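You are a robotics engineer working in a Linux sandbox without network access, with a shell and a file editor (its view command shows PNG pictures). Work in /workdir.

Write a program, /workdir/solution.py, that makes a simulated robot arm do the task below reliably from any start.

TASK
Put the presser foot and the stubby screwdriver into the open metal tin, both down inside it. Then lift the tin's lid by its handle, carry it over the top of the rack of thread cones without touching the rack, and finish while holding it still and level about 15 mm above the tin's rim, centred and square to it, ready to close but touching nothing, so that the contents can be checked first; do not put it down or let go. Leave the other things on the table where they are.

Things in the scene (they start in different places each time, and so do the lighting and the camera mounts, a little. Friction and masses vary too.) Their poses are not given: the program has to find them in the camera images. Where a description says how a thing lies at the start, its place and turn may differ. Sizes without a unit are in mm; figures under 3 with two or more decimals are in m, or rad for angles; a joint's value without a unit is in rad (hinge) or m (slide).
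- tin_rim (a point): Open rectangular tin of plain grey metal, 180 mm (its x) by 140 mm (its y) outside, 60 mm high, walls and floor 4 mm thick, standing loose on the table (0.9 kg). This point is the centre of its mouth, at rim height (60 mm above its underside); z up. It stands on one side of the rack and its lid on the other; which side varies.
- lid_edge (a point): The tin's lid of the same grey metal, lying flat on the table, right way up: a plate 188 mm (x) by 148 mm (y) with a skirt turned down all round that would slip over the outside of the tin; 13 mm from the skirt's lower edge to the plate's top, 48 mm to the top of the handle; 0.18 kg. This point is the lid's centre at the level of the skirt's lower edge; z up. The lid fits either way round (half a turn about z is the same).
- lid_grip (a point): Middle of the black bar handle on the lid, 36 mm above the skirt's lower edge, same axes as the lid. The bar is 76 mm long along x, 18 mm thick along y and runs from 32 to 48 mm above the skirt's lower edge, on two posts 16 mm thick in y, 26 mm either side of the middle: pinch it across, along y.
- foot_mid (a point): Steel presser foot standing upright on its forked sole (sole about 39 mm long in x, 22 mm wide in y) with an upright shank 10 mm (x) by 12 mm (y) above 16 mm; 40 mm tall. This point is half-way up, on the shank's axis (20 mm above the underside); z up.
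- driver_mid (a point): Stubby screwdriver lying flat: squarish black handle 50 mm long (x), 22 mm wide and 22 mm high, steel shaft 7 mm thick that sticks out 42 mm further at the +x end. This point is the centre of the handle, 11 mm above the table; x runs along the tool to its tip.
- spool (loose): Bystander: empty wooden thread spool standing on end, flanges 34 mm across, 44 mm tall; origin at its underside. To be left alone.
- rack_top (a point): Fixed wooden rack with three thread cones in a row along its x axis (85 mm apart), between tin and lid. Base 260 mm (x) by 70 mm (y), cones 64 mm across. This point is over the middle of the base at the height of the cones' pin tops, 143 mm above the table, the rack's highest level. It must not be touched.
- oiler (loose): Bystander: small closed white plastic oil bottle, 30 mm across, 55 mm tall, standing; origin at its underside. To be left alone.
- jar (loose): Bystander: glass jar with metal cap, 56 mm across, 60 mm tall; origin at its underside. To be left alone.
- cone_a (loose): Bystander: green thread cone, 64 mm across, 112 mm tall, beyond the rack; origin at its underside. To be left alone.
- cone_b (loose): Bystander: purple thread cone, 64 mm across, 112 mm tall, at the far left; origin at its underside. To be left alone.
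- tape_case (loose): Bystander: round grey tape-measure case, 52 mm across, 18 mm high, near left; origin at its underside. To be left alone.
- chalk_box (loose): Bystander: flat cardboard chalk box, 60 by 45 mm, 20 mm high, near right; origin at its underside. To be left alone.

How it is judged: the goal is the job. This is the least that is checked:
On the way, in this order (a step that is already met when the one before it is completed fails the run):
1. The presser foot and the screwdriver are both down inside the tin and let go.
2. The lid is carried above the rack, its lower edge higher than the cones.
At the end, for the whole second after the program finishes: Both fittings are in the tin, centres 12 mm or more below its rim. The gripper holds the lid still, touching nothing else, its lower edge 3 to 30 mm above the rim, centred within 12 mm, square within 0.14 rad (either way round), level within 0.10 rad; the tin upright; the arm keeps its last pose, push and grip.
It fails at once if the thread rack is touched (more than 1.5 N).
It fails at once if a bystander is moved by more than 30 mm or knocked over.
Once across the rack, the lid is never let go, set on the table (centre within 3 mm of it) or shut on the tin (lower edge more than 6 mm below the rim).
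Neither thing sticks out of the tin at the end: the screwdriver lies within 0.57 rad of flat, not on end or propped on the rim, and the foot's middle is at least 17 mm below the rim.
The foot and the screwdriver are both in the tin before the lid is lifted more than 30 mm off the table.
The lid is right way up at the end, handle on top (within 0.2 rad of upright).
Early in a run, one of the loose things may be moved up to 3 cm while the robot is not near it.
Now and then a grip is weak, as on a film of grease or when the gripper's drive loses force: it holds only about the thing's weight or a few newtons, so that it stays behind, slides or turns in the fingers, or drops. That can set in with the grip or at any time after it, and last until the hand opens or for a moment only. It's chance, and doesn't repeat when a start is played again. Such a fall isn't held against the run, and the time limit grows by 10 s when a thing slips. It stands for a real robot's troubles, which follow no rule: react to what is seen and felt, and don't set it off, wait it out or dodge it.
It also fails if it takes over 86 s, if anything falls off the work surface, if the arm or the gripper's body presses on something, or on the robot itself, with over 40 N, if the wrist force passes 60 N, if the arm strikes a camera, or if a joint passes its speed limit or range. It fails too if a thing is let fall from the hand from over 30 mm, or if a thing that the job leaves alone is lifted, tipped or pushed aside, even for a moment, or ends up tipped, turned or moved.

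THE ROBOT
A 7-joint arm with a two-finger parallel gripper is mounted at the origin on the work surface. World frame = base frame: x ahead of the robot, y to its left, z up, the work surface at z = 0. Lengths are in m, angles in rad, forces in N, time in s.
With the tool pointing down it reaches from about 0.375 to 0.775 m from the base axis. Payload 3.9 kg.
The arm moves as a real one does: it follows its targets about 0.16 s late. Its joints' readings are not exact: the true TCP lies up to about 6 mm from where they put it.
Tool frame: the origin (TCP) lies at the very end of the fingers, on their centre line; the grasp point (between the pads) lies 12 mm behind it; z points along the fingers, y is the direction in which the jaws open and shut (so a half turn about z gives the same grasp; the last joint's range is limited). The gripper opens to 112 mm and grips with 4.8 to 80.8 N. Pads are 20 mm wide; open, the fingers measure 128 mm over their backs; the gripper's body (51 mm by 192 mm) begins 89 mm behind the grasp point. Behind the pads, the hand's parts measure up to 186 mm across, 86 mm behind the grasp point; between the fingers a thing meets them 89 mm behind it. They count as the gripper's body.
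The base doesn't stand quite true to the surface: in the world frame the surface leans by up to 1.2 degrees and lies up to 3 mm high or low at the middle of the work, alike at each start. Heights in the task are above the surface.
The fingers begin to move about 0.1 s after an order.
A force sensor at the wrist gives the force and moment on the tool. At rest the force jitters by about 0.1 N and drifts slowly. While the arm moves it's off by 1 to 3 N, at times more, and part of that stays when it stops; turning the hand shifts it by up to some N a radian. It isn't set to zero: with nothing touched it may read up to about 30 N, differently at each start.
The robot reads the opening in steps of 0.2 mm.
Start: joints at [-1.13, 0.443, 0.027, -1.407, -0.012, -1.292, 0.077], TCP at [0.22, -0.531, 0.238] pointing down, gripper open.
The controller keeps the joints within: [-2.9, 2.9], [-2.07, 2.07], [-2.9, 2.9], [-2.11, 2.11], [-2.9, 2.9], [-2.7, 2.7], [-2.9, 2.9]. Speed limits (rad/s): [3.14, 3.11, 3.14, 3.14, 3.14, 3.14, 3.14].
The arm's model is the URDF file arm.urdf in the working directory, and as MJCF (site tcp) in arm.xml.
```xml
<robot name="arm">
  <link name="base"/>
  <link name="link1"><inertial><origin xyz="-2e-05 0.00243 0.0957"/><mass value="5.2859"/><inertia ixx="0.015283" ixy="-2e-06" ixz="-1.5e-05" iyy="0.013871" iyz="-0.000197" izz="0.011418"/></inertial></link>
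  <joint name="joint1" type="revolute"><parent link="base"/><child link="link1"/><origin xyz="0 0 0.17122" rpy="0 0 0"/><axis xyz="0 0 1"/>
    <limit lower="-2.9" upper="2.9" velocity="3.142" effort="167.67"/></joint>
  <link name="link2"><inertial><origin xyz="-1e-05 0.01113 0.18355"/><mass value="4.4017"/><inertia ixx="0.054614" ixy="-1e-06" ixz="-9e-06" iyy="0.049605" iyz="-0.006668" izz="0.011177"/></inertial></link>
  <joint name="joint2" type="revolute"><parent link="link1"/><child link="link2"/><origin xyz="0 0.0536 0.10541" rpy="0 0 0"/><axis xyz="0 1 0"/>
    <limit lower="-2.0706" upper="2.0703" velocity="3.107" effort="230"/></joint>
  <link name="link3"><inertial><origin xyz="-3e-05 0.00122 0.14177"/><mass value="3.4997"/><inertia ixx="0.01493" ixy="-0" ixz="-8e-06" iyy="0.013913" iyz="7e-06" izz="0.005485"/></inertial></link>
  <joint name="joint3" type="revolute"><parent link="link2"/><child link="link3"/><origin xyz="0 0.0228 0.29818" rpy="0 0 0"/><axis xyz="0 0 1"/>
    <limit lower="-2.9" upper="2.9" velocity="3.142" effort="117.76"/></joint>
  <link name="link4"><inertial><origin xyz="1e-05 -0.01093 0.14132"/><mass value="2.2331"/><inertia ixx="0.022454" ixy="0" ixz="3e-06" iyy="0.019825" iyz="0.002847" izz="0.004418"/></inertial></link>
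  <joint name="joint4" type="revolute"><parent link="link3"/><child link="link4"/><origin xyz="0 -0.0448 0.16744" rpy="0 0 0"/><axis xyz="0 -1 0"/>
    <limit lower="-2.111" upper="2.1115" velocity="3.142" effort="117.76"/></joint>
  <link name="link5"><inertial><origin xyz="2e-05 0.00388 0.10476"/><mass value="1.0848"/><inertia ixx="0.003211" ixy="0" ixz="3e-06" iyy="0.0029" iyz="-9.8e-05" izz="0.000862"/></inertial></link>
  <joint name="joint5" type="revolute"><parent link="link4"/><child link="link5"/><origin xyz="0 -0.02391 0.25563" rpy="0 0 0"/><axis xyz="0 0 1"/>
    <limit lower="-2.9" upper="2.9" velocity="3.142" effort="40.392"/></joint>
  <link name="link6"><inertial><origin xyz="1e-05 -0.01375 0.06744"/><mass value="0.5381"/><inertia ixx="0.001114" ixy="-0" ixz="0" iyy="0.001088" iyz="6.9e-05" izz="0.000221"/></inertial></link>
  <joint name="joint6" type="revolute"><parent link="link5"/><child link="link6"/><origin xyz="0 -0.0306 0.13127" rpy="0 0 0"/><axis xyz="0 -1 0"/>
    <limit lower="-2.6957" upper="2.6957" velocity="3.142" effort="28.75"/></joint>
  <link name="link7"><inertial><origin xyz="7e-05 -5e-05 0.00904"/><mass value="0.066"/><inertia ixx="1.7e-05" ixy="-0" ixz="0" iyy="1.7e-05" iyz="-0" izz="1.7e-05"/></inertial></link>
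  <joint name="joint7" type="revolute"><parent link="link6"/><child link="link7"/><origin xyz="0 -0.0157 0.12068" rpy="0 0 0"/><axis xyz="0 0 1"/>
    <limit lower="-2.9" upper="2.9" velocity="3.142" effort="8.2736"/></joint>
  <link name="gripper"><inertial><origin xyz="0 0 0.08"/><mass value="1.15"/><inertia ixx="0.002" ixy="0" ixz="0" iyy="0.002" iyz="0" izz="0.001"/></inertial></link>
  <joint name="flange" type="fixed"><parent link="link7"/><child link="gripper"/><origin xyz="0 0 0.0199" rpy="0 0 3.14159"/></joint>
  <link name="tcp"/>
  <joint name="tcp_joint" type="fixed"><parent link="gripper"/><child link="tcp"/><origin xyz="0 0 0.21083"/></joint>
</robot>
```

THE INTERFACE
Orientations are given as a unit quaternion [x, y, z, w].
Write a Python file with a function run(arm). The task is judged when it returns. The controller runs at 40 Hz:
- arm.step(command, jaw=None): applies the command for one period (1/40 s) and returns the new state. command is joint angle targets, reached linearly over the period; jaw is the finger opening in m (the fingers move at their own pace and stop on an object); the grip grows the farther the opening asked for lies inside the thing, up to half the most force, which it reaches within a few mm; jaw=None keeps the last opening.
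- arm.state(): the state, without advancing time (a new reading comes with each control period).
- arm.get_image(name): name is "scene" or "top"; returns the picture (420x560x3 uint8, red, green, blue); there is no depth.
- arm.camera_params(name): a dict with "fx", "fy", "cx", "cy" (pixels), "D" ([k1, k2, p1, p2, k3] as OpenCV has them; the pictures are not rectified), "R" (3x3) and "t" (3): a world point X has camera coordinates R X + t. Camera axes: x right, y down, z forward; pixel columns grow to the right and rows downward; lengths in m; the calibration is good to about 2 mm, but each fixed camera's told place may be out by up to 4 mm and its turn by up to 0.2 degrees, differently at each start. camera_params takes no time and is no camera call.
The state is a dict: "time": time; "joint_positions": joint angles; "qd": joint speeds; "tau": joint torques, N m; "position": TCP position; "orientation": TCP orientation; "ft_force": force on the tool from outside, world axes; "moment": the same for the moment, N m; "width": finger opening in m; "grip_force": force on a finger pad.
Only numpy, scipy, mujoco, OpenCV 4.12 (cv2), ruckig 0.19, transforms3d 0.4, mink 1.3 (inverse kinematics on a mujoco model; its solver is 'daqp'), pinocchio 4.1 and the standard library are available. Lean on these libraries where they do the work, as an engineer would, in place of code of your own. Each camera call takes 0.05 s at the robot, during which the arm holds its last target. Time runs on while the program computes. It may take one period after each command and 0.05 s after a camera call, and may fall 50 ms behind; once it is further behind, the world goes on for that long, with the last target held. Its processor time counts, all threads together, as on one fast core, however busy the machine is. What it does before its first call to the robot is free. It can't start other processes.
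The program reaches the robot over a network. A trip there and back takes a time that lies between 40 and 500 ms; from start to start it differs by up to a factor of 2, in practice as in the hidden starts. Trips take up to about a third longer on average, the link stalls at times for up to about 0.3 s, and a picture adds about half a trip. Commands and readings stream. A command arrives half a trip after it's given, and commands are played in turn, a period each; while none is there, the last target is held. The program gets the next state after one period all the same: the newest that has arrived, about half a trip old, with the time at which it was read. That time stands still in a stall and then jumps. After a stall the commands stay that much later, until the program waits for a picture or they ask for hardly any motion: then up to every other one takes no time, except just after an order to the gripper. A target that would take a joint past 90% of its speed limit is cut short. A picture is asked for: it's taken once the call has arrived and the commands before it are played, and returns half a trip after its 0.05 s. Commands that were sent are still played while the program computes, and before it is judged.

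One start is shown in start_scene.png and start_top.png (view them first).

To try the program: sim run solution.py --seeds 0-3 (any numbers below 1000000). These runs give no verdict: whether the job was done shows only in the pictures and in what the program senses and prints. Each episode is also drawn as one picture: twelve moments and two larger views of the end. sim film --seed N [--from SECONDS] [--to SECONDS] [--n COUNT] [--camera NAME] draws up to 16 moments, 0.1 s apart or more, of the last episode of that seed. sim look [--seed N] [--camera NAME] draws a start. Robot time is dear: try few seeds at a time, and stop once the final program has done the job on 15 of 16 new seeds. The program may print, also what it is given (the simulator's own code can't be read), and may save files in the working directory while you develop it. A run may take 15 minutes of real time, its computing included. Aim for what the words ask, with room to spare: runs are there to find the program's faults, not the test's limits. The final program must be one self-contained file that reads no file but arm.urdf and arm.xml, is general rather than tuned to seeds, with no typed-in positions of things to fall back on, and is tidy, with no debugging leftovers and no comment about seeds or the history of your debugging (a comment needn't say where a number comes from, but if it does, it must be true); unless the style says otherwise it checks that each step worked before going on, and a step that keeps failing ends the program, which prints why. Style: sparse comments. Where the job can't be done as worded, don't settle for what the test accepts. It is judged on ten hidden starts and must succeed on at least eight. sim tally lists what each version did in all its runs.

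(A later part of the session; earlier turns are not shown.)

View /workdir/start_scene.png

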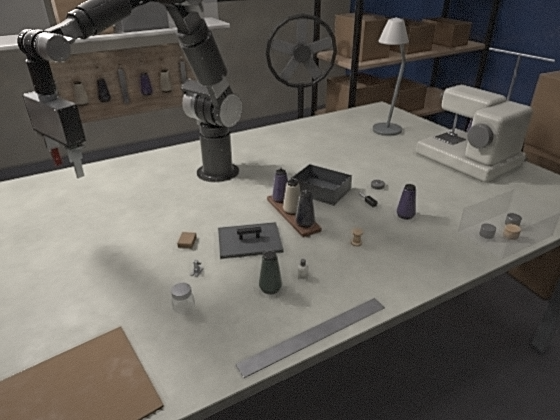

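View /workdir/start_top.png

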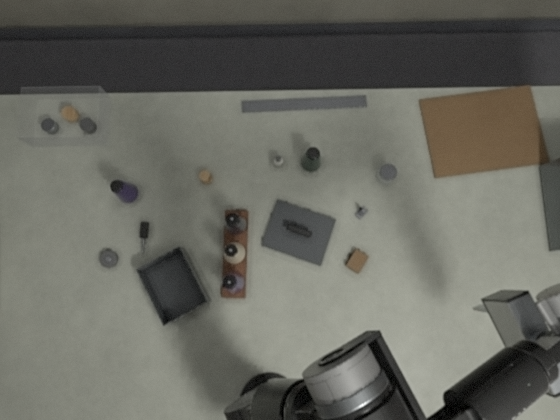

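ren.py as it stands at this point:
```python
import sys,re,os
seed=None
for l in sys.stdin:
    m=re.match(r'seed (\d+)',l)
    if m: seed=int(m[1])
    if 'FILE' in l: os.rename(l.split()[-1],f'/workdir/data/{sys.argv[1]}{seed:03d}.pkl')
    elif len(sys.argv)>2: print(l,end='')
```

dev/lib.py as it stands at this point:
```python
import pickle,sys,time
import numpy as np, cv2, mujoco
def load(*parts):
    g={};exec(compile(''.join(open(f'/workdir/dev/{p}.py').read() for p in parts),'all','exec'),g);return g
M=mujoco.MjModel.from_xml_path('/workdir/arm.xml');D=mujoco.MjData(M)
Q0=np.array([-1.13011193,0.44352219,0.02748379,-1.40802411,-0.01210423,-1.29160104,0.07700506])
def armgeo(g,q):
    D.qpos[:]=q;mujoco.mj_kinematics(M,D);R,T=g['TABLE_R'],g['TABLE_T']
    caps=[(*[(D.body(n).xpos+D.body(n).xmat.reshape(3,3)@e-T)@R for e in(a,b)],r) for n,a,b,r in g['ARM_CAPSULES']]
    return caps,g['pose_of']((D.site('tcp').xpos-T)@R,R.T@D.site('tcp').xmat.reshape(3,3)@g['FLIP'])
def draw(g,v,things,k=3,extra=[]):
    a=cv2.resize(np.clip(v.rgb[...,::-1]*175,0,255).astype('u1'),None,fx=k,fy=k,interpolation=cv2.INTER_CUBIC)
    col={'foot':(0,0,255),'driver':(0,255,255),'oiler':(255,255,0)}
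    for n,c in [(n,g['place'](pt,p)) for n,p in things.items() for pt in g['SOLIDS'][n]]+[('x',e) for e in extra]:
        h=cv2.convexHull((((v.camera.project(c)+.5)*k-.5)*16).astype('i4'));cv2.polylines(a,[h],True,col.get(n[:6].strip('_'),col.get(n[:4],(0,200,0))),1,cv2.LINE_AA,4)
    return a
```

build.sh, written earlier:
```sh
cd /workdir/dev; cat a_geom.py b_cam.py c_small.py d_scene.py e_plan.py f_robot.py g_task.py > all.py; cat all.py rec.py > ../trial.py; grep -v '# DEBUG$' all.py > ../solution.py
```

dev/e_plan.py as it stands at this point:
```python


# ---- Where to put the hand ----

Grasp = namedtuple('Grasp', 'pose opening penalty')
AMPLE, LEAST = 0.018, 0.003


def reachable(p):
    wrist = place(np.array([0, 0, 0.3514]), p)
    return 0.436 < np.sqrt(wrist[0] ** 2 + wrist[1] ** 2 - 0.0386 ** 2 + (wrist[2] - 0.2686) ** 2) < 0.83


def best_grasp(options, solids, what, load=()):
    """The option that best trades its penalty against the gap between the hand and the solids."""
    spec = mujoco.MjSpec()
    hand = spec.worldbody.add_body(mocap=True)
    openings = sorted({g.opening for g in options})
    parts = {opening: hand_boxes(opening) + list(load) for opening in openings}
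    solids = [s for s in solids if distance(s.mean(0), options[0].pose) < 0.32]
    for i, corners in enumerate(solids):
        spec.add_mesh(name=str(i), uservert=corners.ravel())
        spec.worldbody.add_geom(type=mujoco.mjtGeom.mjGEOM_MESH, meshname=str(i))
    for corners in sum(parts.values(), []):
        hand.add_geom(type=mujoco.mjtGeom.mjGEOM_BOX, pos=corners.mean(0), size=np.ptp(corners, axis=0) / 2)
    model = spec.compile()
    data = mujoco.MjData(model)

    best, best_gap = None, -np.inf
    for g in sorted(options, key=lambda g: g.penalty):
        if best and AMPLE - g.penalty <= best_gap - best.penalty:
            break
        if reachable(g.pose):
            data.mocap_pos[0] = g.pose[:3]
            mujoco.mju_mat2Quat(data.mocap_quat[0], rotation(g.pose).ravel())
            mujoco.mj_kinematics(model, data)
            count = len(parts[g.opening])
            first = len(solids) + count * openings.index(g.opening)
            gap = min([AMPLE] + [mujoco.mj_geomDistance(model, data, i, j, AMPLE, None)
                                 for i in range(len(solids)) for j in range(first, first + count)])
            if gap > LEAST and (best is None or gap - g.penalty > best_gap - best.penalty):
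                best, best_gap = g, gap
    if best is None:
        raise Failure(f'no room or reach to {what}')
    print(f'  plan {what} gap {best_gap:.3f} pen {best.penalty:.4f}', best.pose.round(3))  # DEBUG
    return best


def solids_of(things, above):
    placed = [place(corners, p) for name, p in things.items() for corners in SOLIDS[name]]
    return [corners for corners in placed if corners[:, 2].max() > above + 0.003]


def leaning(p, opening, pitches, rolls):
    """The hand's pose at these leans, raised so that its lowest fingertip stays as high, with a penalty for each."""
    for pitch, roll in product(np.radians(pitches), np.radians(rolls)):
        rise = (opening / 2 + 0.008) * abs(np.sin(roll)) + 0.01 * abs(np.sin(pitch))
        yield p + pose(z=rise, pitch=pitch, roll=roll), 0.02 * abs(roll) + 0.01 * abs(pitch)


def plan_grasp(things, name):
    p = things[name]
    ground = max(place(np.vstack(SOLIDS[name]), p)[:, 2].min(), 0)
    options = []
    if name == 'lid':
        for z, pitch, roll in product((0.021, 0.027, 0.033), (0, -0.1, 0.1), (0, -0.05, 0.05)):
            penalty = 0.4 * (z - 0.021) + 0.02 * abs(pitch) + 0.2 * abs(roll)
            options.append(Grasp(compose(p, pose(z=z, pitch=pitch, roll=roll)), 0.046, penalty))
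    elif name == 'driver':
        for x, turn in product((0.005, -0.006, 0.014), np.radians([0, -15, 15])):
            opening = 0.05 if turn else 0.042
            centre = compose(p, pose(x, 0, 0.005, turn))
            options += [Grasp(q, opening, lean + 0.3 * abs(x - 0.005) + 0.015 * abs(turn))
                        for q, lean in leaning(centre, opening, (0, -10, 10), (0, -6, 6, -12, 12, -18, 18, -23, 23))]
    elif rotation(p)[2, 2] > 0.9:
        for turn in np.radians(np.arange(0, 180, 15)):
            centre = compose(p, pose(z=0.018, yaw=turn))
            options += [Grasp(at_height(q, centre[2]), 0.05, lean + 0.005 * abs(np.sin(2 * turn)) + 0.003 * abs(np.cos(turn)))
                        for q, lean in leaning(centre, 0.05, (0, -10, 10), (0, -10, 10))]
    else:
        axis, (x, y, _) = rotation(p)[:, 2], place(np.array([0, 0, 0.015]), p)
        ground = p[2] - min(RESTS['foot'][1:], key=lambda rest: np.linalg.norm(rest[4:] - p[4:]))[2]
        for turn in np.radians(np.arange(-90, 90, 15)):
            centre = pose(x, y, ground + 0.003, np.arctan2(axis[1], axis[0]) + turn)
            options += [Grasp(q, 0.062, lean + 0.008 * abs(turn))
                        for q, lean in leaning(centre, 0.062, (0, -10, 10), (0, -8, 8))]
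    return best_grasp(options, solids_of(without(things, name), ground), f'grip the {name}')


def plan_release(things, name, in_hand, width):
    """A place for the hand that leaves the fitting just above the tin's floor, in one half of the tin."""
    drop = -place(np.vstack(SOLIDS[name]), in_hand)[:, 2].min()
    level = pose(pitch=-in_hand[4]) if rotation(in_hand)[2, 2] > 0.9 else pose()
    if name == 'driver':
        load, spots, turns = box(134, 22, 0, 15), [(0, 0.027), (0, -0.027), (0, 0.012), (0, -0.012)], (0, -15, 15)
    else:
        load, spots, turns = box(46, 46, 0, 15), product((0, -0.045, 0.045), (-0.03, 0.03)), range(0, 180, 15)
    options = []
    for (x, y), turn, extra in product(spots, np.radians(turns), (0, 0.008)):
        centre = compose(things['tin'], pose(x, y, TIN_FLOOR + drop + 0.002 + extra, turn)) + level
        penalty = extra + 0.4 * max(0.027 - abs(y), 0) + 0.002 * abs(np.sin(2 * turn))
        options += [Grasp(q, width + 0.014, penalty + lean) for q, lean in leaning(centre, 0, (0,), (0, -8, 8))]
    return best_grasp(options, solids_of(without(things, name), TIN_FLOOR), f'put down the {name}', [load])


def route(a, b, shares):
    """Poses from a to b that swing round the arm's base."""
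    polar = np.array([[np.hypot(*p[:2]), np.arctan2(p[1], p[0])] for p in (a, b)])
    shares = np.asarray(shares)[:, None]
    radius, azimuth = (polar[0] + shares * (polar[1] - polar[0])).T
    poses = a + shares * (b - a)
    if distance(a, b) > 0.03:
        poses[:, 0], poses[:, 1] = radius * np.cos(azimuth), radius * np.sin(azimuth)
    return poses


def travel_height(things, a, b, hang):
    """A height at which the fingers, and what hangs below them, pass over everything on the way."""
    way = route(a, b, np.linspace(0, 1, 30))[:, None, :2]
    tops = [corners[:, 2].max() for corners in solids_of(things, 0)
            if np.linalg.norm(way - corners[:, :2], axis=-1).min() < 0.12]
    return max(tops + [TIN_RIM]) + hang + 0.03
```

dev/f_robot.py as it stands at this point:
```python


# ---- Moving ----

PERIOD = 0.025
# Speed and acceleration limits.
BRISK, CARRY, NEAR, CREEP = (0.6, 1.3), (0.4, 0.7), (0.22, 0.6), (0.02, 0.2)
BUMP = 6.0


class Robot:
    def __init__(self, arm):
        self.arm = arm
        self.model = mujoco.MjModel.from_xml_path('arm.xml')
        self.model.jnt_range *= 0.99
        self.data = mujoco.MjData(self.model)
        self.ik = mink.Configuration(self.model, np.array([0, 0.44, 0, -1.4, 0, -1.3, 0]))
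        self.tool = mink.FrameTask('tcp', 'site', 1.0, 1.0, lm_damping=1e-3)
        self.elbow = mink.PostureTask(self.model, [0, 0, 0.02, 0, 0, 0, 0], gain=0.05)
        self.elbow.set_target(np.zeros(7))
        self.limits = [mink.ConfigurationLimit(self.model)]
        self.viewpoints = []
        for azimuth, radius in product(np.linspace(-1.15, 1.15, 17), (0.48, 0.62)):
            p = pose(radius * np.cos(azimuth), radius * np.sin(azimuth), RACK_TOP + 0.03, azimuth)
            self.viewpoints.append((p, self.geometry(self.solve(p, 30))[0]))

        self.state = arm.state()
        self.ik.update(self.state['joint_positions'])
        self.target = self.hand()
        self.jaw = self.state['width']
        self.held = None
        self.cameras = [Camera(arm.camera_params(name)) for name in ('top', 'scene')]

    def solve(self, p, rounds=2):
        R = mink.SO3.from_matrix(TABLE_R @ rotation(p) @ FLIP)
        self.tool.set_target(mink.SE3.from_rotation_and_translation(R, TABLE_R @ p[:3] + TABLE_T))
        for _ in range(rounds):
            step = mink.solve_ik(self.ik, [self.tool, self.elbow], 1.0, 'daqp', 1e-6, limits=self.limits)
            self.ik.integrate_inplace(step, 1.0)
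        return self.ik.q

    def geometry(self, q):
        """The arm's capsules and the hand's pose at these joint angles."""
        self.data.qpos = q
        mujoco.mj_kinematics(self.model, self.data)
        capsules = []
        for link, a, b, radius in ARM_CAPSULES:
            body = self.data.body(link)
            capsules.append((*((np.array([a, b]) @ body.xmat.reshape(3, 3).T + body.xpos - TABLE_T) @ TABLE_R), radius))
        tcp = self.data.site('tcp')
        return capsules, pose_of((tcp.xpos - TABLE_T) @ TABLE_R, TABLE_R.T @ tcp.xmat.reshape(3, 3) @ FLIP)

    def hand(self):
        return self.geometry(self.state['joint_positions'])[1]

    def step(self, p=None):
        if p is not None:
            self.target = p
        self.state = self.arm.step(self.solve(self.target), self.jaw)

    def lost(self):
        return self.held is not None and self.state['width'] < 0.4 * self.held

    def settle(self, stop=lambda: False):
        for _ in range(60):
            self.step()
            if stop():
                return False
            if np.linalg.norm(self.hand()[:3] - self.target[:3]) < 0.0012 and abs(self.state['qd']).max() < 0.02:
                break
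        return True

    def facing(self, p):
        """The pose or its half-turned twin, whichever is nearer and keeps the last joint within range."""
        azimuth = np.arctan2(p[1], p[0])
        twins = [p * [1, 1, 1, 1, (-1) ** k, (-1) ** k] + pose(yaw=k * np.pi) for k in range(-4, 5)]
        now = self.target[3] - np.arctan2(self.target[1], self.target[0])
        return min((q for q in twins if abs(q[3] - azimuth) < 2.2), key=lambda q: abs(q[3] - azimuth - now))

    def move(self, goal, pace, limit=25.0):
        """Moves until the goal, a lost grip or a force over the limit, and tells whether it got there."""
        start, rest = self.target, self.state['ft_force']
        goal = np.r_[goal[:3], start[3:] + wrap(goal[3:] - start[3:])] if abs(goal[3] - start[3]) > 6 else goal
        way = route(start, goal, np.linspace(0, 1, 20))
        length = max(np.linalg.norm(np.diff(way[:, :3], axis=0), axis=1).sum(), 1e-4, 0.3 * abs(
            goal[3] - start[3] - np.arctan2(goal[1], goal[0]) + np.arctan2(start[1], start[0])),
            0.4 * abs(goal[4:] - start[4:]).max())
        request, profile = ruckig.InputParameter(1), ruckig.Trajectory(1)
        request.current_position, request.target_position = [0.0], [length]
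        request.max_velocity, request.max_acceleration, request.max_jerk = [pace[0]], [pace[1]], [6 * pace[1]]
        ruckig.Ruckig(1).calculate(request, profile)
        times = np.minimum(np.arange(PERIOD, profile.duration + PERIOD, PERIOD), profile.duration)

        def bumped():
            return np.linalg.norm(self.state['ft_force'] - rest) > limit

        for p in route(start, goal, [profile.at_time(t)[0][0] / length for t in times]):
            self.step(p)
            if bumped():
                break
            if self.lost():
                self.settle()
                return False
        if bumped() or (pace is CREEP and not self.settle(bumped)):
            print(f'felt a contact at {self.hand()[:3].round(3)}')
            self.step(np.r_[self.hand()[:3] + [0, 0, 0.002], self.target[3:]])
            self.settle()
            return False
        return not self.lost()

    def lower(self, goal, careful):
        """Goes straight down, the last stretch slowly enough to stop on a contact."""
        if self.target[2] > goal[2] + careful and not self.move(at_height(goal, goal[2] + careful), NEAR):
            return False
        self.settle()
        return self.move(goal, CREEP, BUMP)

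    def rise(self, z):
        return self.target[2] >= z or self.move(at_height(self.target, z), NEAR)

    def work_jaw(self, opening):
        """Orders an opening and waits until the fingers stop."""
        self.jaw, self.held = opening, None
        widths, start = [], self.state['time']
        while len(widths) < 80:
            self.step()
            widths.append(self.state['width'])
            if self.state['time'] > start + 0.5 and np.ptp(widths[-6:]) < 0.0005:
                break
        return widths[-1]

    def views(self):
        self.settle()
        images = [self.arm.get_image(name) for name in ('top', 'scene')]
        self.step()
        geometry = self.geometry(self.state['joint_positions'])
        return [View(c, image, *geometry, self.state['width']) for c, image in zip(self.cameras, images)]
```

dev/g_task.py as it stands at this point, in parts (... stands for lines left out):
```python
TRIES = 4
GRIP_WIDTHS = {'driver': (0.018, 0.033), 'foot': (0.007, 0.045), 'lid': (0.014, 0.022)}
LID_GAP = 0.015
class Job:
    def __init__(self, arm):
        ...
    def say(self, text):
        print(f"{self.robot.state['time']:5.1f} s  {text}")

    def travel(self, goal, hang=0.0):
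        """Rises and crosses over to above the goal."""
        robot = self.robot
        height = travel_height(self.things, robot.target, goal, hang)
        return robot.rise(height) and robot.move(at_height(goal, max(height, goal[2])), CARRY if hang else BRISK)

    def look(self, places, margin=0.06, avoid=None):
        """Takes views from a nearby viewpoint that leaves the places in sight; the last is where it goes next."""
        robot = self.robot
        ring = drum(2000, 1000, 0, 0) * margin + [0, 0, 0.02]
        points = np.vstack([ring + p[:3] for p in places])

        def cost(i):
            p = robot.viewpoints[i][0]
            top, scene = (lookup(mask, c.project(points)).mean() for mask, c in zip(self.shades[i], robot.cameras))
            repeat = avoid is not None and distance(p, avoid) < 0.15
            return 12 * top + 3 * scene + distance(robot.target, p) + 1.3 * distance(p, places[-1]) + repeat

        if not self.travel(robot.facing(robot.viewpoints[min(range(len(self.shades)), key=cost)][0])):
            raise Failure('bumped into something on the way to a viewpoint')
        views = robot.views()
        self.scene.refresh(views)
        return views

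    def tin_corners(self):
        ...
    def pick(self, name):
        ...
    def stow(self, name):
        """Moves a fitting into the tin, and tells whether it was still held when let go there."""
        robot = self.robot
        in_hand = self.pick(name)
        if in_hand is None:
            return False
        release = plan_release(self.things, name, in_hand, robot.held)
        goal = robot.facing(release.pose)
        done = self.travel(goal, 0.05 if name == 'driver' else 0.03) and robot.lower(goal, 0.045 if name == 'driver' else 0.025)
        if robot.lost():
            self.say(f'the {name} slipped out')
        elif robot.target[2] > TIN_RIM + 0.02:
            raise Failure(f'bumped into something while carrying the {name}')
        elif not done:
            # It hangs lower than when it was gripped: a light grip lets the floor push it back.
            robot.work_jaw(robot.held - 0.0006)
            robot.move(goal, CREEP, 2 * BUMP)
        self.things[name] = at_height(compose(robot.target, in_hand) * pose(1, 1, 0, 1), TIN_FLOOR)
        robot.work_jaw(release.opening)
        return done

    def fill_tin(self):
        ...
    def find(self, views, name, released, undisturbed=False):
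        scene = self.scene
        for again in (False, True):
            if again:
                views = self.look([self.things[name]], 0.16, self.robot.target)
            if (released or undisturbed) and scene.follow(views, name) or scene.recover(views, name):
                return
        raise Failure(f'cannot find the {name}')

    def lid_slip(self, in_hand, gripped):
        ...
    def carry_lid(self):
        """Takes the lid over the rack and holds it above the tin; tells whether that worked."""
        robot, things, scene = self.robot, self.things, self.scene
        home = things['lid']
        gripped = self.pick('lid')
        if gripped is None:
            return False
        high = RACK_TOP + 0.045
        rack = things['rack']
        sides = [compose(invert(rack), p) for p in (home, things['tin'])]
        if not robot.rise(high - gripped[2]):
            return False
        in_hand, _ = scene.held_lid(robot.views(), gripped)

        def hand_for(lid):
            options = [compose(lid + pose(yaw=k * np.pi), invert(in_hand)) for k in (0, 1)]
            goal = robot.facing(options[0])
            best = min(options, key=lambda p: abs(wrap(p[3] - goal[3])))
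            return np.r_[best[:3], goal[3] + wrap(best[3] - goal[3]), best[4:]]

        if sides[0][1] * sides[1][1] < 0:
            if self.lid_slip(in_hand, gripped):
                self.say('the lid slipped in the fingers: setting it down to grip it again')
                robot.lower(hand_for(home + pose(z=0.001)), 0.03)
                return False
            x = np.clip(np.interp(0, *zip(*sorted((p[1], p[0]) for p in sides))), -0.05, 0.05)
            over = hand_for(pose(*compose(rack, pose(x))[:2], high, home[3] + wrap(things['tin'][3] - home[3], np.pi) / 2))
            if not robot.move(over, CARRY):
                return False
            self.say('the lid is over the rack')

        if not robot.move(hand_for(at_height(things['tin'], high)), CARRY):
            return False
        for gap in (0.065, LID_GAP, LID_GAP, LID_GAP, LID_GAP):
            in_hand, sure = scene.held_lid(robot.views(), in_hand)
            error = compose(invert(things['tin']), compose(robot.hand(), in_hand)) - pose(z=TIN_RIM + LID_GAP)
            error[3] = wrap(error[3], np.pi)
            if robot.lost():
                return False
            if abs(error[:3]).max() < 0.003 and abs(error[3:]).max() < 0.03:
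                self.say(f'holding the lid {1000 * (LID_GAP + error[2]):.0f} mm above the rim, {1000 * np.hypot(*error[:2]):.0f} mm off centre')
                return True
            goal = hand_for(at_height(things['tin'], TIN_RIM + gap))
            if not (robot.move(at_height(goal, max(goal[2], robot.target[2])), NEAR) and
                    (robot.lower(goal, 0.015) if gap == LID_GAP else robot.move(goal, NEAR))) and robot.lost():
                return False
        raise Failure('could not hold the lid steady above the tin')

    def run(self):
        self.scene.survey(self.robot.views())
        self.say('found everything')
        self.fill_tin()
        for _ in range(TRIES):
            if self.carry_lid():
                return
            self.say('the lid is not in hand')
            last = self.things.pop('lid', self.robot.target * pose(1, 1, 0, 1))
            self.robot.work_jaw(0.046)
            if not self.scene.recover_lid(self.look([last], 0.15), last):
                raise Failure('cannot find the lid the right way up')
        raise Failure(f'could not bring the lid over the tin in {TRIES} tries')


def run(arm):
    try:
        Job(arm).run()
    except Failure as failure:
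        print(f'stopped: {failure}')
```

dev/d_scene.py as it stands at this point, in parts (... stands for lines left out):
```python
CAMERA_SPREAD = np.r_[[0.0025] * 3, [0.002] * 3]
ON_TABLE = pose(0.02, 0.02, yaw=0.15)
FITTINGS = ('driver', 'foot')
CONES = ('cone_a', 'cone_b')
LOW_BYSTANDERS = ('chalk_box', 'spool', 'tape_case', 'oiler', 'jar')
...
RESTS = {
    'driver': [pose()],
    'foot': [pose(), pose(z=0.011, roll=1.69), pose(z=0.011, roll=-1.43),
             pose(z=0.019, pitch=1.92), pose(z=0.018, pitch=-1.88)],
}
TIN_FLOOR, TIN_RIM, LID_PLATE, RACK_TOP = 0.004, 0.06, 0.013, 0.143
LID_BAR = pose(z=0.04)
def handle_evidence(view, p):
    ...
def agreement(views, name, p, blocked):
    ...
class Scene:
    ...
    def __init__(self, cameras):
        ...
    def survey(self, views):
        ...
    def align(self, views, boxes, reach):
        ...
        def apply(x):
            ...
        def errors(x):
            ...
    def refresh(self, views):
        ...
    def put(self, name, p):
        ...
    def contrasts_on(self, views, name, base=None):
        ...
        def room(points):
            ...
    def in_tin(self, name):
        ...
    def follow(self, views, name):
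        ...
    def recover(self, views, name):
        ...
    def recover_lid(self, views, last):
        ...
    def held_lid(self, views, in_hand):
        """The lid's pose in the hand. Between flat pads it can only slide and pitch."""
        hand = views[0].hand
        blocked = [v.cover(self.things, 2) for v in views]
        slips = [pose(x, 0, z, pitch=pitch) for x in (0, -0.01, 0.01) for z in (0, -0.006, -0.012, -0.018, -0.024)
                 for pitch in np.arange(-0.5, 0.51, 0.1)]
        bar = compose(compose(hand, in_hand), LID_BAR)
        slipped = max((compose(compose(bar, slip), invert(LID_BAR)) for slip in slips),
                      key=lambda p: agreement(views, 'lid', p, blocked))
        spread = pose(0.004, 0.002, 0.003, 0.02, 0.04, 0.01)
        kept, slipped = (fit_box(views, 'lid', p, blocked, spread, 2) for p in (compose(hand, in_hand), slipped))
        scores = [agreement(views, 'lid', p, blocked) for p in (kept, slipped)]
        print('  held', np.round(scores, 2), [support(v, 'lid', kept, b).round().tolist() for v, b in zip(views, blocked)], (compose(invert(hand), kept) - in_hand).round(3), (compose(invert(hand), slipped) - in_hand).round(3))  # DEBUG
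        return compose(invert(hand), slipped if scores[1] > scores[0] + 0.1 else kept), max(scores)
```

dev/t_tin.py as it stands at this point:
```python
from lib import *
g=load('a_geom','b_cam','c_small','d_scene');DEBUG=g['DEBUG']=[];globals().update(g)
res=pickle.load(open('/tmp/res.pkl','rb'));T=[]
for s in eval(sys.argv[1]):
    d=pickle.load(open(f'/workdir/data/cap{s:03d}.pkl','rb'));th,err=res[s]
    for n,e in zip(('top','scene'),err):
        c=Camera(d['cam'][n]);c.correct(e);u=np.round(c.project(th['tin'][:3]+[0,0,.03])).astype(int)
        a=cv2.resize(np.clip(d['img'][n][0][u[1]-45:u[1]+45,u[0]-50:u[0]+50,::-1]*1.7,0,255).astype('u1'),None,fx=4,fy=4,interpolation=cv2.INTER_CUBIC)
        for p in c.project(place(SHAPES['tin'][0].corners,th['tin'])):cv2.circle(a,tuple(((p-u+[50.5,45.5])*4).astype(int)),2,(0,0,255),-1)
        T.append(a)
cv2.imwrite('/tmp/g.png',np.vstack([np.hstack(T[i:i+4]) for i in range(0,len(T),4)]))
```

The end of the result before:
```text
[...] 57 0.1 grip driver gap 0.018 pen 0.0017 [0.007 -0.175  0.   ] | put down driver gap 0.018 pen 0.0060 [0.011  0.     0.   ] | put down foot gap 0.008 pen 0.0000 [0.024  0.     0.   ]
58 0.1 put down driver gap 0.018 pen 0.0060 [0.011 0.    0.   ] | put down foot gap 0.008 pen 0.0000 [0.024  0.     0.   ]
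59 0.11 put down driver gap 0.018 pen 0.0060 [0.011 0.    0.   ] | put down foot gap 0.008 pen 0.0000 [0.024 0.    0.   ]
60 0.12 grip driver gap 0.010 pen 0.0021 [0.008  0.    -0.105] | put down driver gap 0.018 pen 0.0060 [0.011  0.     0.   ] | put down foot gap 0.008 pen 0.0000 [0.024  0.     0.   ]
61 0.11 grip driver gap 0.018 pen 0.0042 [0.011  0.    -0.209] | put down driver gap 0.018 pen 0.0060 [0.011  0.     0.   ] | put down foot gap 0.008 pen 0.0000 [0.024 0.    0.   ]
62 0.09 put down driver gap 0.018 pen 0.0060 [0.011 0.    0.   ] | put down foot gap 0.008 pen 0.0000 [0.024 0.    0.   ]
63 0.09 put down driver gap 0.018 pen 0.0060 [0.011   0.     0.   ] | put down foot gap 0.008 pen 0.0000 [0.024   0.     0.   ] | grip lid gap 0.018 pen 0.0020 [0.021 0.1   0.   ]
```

```bash
cd /workdir/dev; python - <<'E'
s=open('e_plan.py').read()
a=s.index("def plan_release");b=s.index("def route")
s=s[:a]+'''def plan_release(things, name, grip, width):
    """Where to let go of a fitting just above the tin's floor; grip is the hand's pose above what it lay on."""
    if name == 'driver':
        load, spots = box(134, 22, 0, 15), [(0, y) for y in (0.027, -0.027, 0.012, -0.012)]
        turns = (0, -15, 15, 180, 165, 195)
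    else:
        load, spots = box(46, 46, 0, 15), product((0, -0.045, 0.045), (-0.03, 0.03))
        turns = range(0, 360, 15)
    options = []
    for (x, y), turn, extra, roll in product(spots, np.radians(turns), (0, 0.008), (0, -0.14, 0.14)):
        z = TIN_FLOOR + grip[2] + 0.002 + extra + 0.02 * abs(roll)
        p = unwound(compose(things['tin'], pose(x, y, z, turn, grip[4], roll)))
        penalty = (extra + 0.8 * max(0.027 - abs(y), 0) + 0.002 * abs(np.sin(2 * turn)) + 0.03 * abs(roll)
                   + 0.0005 * abs(twist(p) - twist(grip)))
        if abs(twist(p)) < MAX_TWIST:
            options.append(Grasp(p, width + 0.014, penalty))
    return best_grasp(options, solids_of(without(things, name), TIN_FLOOR), f'put down the {name}', [load])


'''+s[b:]
s=s.replace('''AMPLE, LEAST = 0.018, 0.003

''','''AMPLE, LEAST = 0.018, 0.003
MAX_TWIST = 2.2


def twist(p):
    """The hand's yaw relative to the arm, which the last joint provides."""
    return wrap(p[3] - np.arctan2(p[1], p[0]))


def unwound(p):
    return np.r_[p[:3], np.arctan2(p[1], p[0]) + twist(p), p[4:]]


def half_turned(p):
    return compose(p, pose(yaw=np.pi))


def underside(name, p):
    return max(place(np.vstack(SOLIDS[name]), p)[:, 2].min(), 0)

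''').replace("    ground = max(place(np.vstack(SOLIDS[name]), p)[:, 2].min(), 0)\n","    ground = underside(name, p)\n")
s=s.replace("""        ground = p[2] - min(RESTS['foot'][1:], key=lambda rest: np.linalg.norm(rest[4:] - p[4:]))[2]
""","")
s=s.replace("def underside(name, p):\n    return max(place(np.vstack(SOLIDS[name]), p)[:, 2].min(), 0)\n",'''def underside(name, p):
    """The height of what a thing lies on."""
    return p[2] - min(RESTS.get(name, [pose()]), key=lambda rest: np.linalg.norm(rest[4:] - p[4:]))[2]
''')
open('e_plan.py','w').write(s)
s=open('f_robot.py').read()
a=s.index("    def facing");b=s.index("    def move")
s=s[:a]+'''    def nearest(self, *poses):
        """Of equally good poses, the one within the last joint's range that takes the least turning."""
        return unwound(min(poses, key=lambda p: abs(twist(p) - twist(self.target)) + 10 * (abs(twist(p)) > MAX_TWIST)))

'''+s[b:]
a=s.index("        goal = np.r_[goal[:3], start");b=s.index("        request, profile")
s=s[:a]+'''        way = route(start, goal, np.linspace(0, 1, 20))
        length = max(np.linalg.norm(np.diff(way[:, :3], axis=0), axis=1).sum(), 1e-4,
                     0.3 * abs(twist(goal) - twist(start)), 0.4 * abs(goal[4:] - start[4:]).max())
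'''+s[b:]
open('f_robot.py','w').write(s)
E
cat > g_task.py <<'E'


# ---- The job ----

TRIES = 4
GRIP_WIDTHS = {'driver': (0.018, 0.033), 'foot': (0.007, 0.045), 'lid': (0.014, 0.022)}
FIRM_GRIP = 15.0
LID_GAP = 0.015
LID_CARRY = RACK_TOP + 0.045


def flat(p):
    return p * pose(1, 1, 0, 1)


class Job:
    def __init__(self, arm):
        self.robot = Robot(arm)
        self.scene = Scene(self.robot.cameras)
        self.things = self.scene.things
        self.views = None
        self.viewpoints = [(p, [arm_masks(c, capsules, p, 0.05)[1] for c in self.robot.cameras])
                           for p, capsules in self.robot.viewpoints]

    def say(self, text):
        print(f"{self.robot.state['time']:5.1f} s  {text}")

    def travel(self, goal, hang=0.0):
        """Rises and crosses over to above the goal."""
        robot, self.views = self.robot, None
        height = travel_height(self.things, robot.target, goal, hang)
        return robot.rise(height) and robot.move(at_height(goal, max(height, goal[2])), CARRY if hang else BRISK)

    def look(self, places, radius=0.06, elsewhere=False):
        """Gets views from a viewpoint that leaves the places in sight; the last place is where the hand goes next."""
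        robot = self.robot
        points = np.vstack([drum(2000, 1000, 0, 0) * radius + [*p[:2], 0.02] for p in places])
        pixels = [camera.project(points) for camera in robot.cameras]
        if self.views and not elsewhere and not lookup(self.views[0].robot, pixels[0]).any():
            return

        def cost(viewpoint):
            p, masks = viewpoint
            top, scene = (lookup(mask, uv).mean() for mask, uv in zip(masks, pixels))
            way = distance(robot.target, p)
            return 30 * top + 3 * scene + way + 1.3 * distance(p, places[-1]) + (elsewhere and way < 0.15)

        p = min(self.viewpoints, key=cost)[0]
        if not self.travel(robot.nearest(p, half_turned(p))):
            raise Failure('bumped into something on the way to a viewpoint')
        self.views = robot.views()
        self.scene.refresh(self.views)

    def find(self, name, also=(), fallen=False):
        """Locates a fitting, from a second viewpoint if need be."""
        for again in (False, True):
            self.look([self.things[name], *also], 0.14 if fallen or again else 0.06, again)
            if (not fallen and self.scene.follow(self.views, name)) or self.scene.recover(self.views, name):
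                return
        raise Failure(f'cannot find the {name}')

    def pick(self, name):
        """Grips a thing and returns the hand's pose, or None if it has no firm hold of it."""
        robot = self.robot
        grasp = plan_grasp(self.things, name)
        goal, robot.jaw = robot.nearest(grasp.pose, half_turned(grasp.pose)), grasp.opening
        top = place(np.vstack(SOLIDS[name]), self.things[name])[:, 2].max()
        if not (self.travel(goal) and robot.lower(goal, top + 0.006 + 0.03 * abs(goal[5]) - goal[2])):
            return None
        width = robot.work_jaw(0.0)
        self.say(f"closed on the {name}: {1000 * width:.1f} mm, {robot.state['grip_force']:.0f} N")
        if GRIP_WIDTHS[name][0] < width < GRIP_WIDTHS[name][1] and robot.state['grip_force'] > FIRM_GRIP:
            robot.held = width
            return goal
        robot.work_jaw(grasp.opening)
        return None

    def stow(self, name):
        """Moves a fitting into the tin, and tells whether that went as planned."""
        robot, p = self.robot, self.things[name]
        grip = self.pick(name)
        if grip is None:
            return False
        ground, hang = underside(name, p), 0.05 if name == 'driver' else 0.025
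        release = plan_release(self.things, name, grip - pose(z=ground), robot.held)
        done = self.travel(release.pose, hang) and robot.lower(release.pose, hang)
        if robot.lost():
            self.say(f'the {name} slipped out')
        elif robot.target[2] > release.pose[2] + hang + 0.015:
            raise Failure(f'bumped into something while carrying the {name}')
        elif not done:
            # It hangs lower than it was gripped: with a light grip the floor pushes it back.
            robot.work_jaw(robot.held - 0.0006)
            robot.move(release.pose, CREEP, 2 * BUMP)
        x, y, _, yaw, _, _ = compose(flat(robot.target), compose(invert(flat(grip)), flat(p)))
        self.things[name] = pose(x, y, p[2] - ground + TIN_FLOOR, yaw, *p[4:])
        robot.work_jaw(release.opening)
        return done

    def fill_tin(self):
        for name, following in zip(FITTINGS, FITTINGS[1:] + ('lid',)):
            self.find(name)
            for _ in range(TRIES):
                if self.stow(name):
                    corners = [compose(self.things['tin'], pose(x, y)) for x in (-0.04, 0.04) for y in (-0.02, 0.02)]
                    self.find(name, corners + [self.things[following]])
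                else:
                    self.find(name, fallen=True)
                if self.scene.in_tin(name):
                    self.say(f'the {name} is in the tin')
                    break
            else:
                raise Failure(f'could not put the {name} into the tin in {TRIES} tries')

    def hand_for(self, lid, in_hand):
        return self.robot.nearest(*(compose(p, invert(in_hand)) for p in (lid, half_turned(lid))))

    def carry_lid(self):
        """Takes the lid over the rack and holds it above the tin; false if it has to be gripped anew."""
        robot, things = self.robot, self.things
        grip = self.pick('lid')
        if grip is None:
            return False
        home, tin, rack = things.pop('lid'), things['tin'], things['rack']
        # Closing centres and squares the lid between the pads.
        gripped = min((compose(invert(grip), p) for p in (home, half_turned(home))), key=lambda p: abs(p[3]))
        gripped *= pose(1, 0, 1, 0, 1)
        if not robot.rise(LID_CARRY - gripped[2]):
            return False
        in_hand = self.scene.held_lid(robot.views(), gripped)

        (x0, y0), (x1, y1) = (compose(invert(rack), p)[:2] for p in (home, tin))
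        if y0 * y1 < 0:
            slip = compose(in_hand, LID_BAR) - compose(gripped, LID_BAR)
            if np.linalg.norm(slip[:3]) > 0.008 or abs(slip[4]) > 0.1:
                self.say('the lid has shifted in the fingers, so it goes back down for a new grip')
                robot.lower(self.hand_for(home + pose(z=0.001), in_hand), 0.03)
                return False
            crossing = compose(rack, pose(np.clip(x0 + (x1 - x0) * y0 / (y0 - y1), -0.05, 0.05), 0, LID_CARRY))
            crossing[3] = home[3] + wrap(tin[3] - home[3], np.pi) / 2
            if not robot.move(self.hand_for(crossing, in_hand), CARRY):
                return False
            self.say('the lid is over the rack')
        return robot.move(self.hand_for(at_height(tin, LID_CARRY), in_hand), CARRY) and self.present_lid(in_hand)

    def present_lid(self, in_hand):
        """Brings the lid down over the tin, correcting by sight; false if it is lost."""
        robot, tin = self.robot, self.things['tin']
        for gap in (0.06,) + (LID_GAP,) * 2 * TRIES:
            in_hand = self.scene.held_lid(robot.views(), in_hand)
            if robot.lost():
                return False
            error = compose(invert(tin), compose(robot.hand(), in_hand)) - pose(z=TIN_RIM + LID_GAP)
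            error[3] = wrap(error[3], np.pi)
            if abs(error[:3]).max() < 0.003 and abs(error[3:]).max() < 0.03:
                self.say(f'holding the lid {1000 * (LID_GAP + error[2]):.0f} mm above the rim, '
                         f'{1000 * np.hypot(*error[:2]):.0f} mm off centre')
                return True
            goal = self.hand_for(at_height(tin, TIN_RIM + gap), in_hand)
            if gap > LID_GAP:
                robot.move(goal, NEAR)
            elif robot.move(at_height(goal, max(goal[2], robot.target[2])), NEAR):
                robot.lower(goal, 0.02)
        raise Failure('could not hold the lid steady above the tin')

    def run(self):
        robot = self.robot
        self.scene.survey(robot.views())
        self.say('found everything')
        self.fill_tin()
        self.look([self.things['lid']], 0.1)
        for _ in range(TRIES):
            if self.carry_lid():
                return
            if robot.held and not robot.lost() and robot.target[2] > 0.07:
                raise Failure('bumped into something while carrying the lid')
            self.say('the lid is not in hand')
            last = self.things.setdefault('lid', flat(robot.target))
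            robot.work_jaw(0.046)
            robot.rise(RACK_TOP)
            del self.things['lid']
            self.look([last], 0.15)
            if not self.scene.recover_lid(self.views, last):
                raise Failure('cannot find the lid the right way up')
        raise Failure(f'could not bring the lid over the tin in {TRIES} tries')


def run(arm):
    try:
        Job(arm).run()
    except Failure as failure:
        print(f'stopped: {failure}')
E
sed -i 's/else kept), max(scores)/else kept)/' d_scene.py; sh build.sh; cd ..; time sim run trial.py --seeds 0-1 | python ren.py run v
```

```text
seed 0: ran (55.46 s, 3.03 s of it while the program computed)
  peaks (forces smoothed over 0.04 s; joint_speed as a share of its limit): {'wrist_N': 3.22, 'joint_speed': 0.63}
  printed:
      0.4 s  found everything
      follow driver inside=False 0.79 1.00 [-0.001  0.     0.    -0.07   0.     0.   ]
      plan grip the driver gap 0.018 pen 0.0000 [0.534 0.401 0.005 1.571 0.    0.   ]
      9.3 s  closed on the driver: 22.1 mm, 39 N
      plan put down the driver gap 0.009 pen 0.0003 [ 0.44  -0.23   0.011 -0.142 -0.     0.   ]
    the tin is 12 mm from where it was
      follow driver inside=True 0.35 0.91 [ 0.006 -0.022  0.     0.349  0.     0.   ]
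    the driver is 23 mm from where it was
     21.3 s  the driver is in the tin
      follow foot inside=False 0.85 1.00 [0.    0.001 0.    0.    0.    0.   ]
      plan grip the foot gap 0.018 pen 0.0000 [ 0.485 -0.477  0.018 -0.175  0.     0.   ]
     26.3 s  closed on the foot: 9.8 mm, 40 N
      plan put down the foot gap 0.013 pen 0.0006 [ 0.501 -0.172  0.024  1.429 -0.     0.   ]
      follow foot inside=True 0.37 0.99 [-0.005  0.01   0.     3.77   0.     0.   ]
    the foot is 11 mm from where it was
     37.0 s  the foot is in the tin
      plan grip the lid gap 0.018 pen 0.0000 [ 0.456  0.226  0.021  0.12  -0.     0.   ]
     43.6 s  closed on the lid: 17.6 mm, 40 N
      held [0.88 0.88] [[75.0, 75.0], [75.0, 85.0]] [ 0.001 -0.001 -0.    -0.002 -0.015 -0.001] [ 0.001 -0.001 -0.    -0.002 -0.015 -0.001]
     47.4 s  the lid is over the rack
      held [0.73 0.84] [[0.0, 0.0], [51.0, 59.0]] [-0.     0.001  0.    -0.002 -0.    -0.001] [-0.014  0.001  0.     0.003  0.096 -0.   ]
      held [0.53 0.8 ] [[0.0, 0.0], [27.0, 41.0]] [-0.    -0.    -0.     0.    -0.002 -0.   ] [ 0.013 -0.    -0.    -0.003 -0.084 -0.001]
      held [0.75 0.74] [[0.0, 0.0], [30.0, 30.0]] [-0.    -0.     0.    -0.001  0.004 -0.   ] [ 0.003  0.    -0.012  0.     0.192  0.   ]
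     54.0 s  holding the lid 15 mm above the rim, 1 mm off centre
seed 1: ran (56.73 s, 3.91 s of it while the program computed)
  peaks (forces smoothed over 0.04 s; joint_speed as a share of its limit): {'wrist_N': 3.64, 'joint_speed': 0.63}
  printed:
      0.4 s  found everything
      follow driver inside=False 0.80 1.00 [0.001 0.001 0.    0.    0.    0.   ]
      plan grip the driver gap 0.018 pen 0.0000 [ 0.515 -0.3    0.005  0.367  0.     0.   ]
      8.9 s  closed on the driver: 21.9 mm, 40 N
      plan put down the driver gap 0.010 pen 0.0004 [ 0.397 -0.281  0.011  1.095 -0.     0.   ]
      follow driver inside=True 0.47 1.00 [-0.001  0.007  0.     0.07   0.     0.   ]
     19.7 s  the driver is in the tin
      follow foot inside=False 0.82 1.00 [-0.009 -0.02   0.    -0.07   0.     0.   ]
    the foot is 22 mm from where it was
      plan grip the foot gap 0.018 pen 0.0000 [0.503 0.42  0.018 2.409 0.    0.   ]
     25.5 s  closed on the foot: 9.8 mm, 40 N
      plan put down the foot gap 0.013 pen 0.0000 [ 0.347 -0.254  0.024 -2.047 -0.     0.   ]
      follow foot inside=True 0.36 1.00 [5.000e-03 1.200e-02 0.000e+00 5.166e+00 0.000e+00 0.000e+00]
    the foot is 13 mm from where it was
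     36.9 s  the foot is in the tin
      plan grip the lid gap 0.018 pen 0.0000 [ 0.546  0.112  0.021  1.087 -0.     0.   ]
     44.6 s  closed on the lid: 17.6 mm, 40 N
      held [0.87 0.87] [[68.0, 68.0], [77.0, 89.0]] [ 0.002  0.001 -0.001 -0.003  0.012 -0.002] [ 0.002  0.001 -0.001 -0.003  0.012 -0.002]
     48.2 s  the lid is over the rack
      held [0.89 0.89] [[11.0, 11.0], [81.0, 82.0]] [ 0.003  0.001 -0.001  0.002 -0.018 -0.002] [ 0.003  0.001 -0.001  0.002 -0.018 -0.002]
      held [0.86 0.86] [[4.0, 4.0], [55.0, 55.0]] [-0.     0.    -0.    -0.    -0.003 -0.001] [-0.     0.    -0.    -0.    -0.003 -0.001]
      held [0.81 0.81] [[1.0, 1.0], [42.0, 42.0]] [ 0.     0.     0.     0.001 -0.004  0.   ] [ 0.     0.     0.     0.001 -0.004  0.   ]
     55.3 s  holding the lid 15 mm above the rim, 0 mm off centre
seed 0 drawn, picture: /workdir/pics/film_75_0.png
seed 1 drawn, picture: /workdir/pics/film_75_1.png
2 run

real	1m20.550s
user	0m0.078s
sys	0m0.025s
```

View /workdir/pics/film_75_0.png

```bash
cd /workdir/dev; cat > shots.py <<'E'
from lib import *
L=pickle.load(open(f'/workdir/data/run{int(sys.argv[1]):03d}.pkl','rb'));S=L['shots'];n=len(S)//2
idx=eval(sys.argv[2]) if len(sys.argv)>2 else range(n);T=[]
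for i in idx:
    a=np.hstack([S[2*i][1][110:370,70:500],S[2*i+1][1][70:330,90:520]])[...,::-1];a=np.clip(a*1.35,0,255).astype('u1').copy()
    cv2.putText(a,f"{i} {L['steps'][S[2*i][2]][2]['time']:.1f}",(5,20),0,.6,(0,0,255));T.append(a)
if len(T)<=3:im=cv2.resize(np.vstack(T),None,fx=2,fy=2,interpolation=cv2.INTER_CUBIC)
else:
    if len(T)%2:T.append(T[0]*0)
    im=np.vstack([np.hstack(T[i:i+2]) for i in range(0,len(T),2)])
cv2.imwrite('/tmp/g.png',im)
E
python shots.py 0
```

View /tmp/g.png

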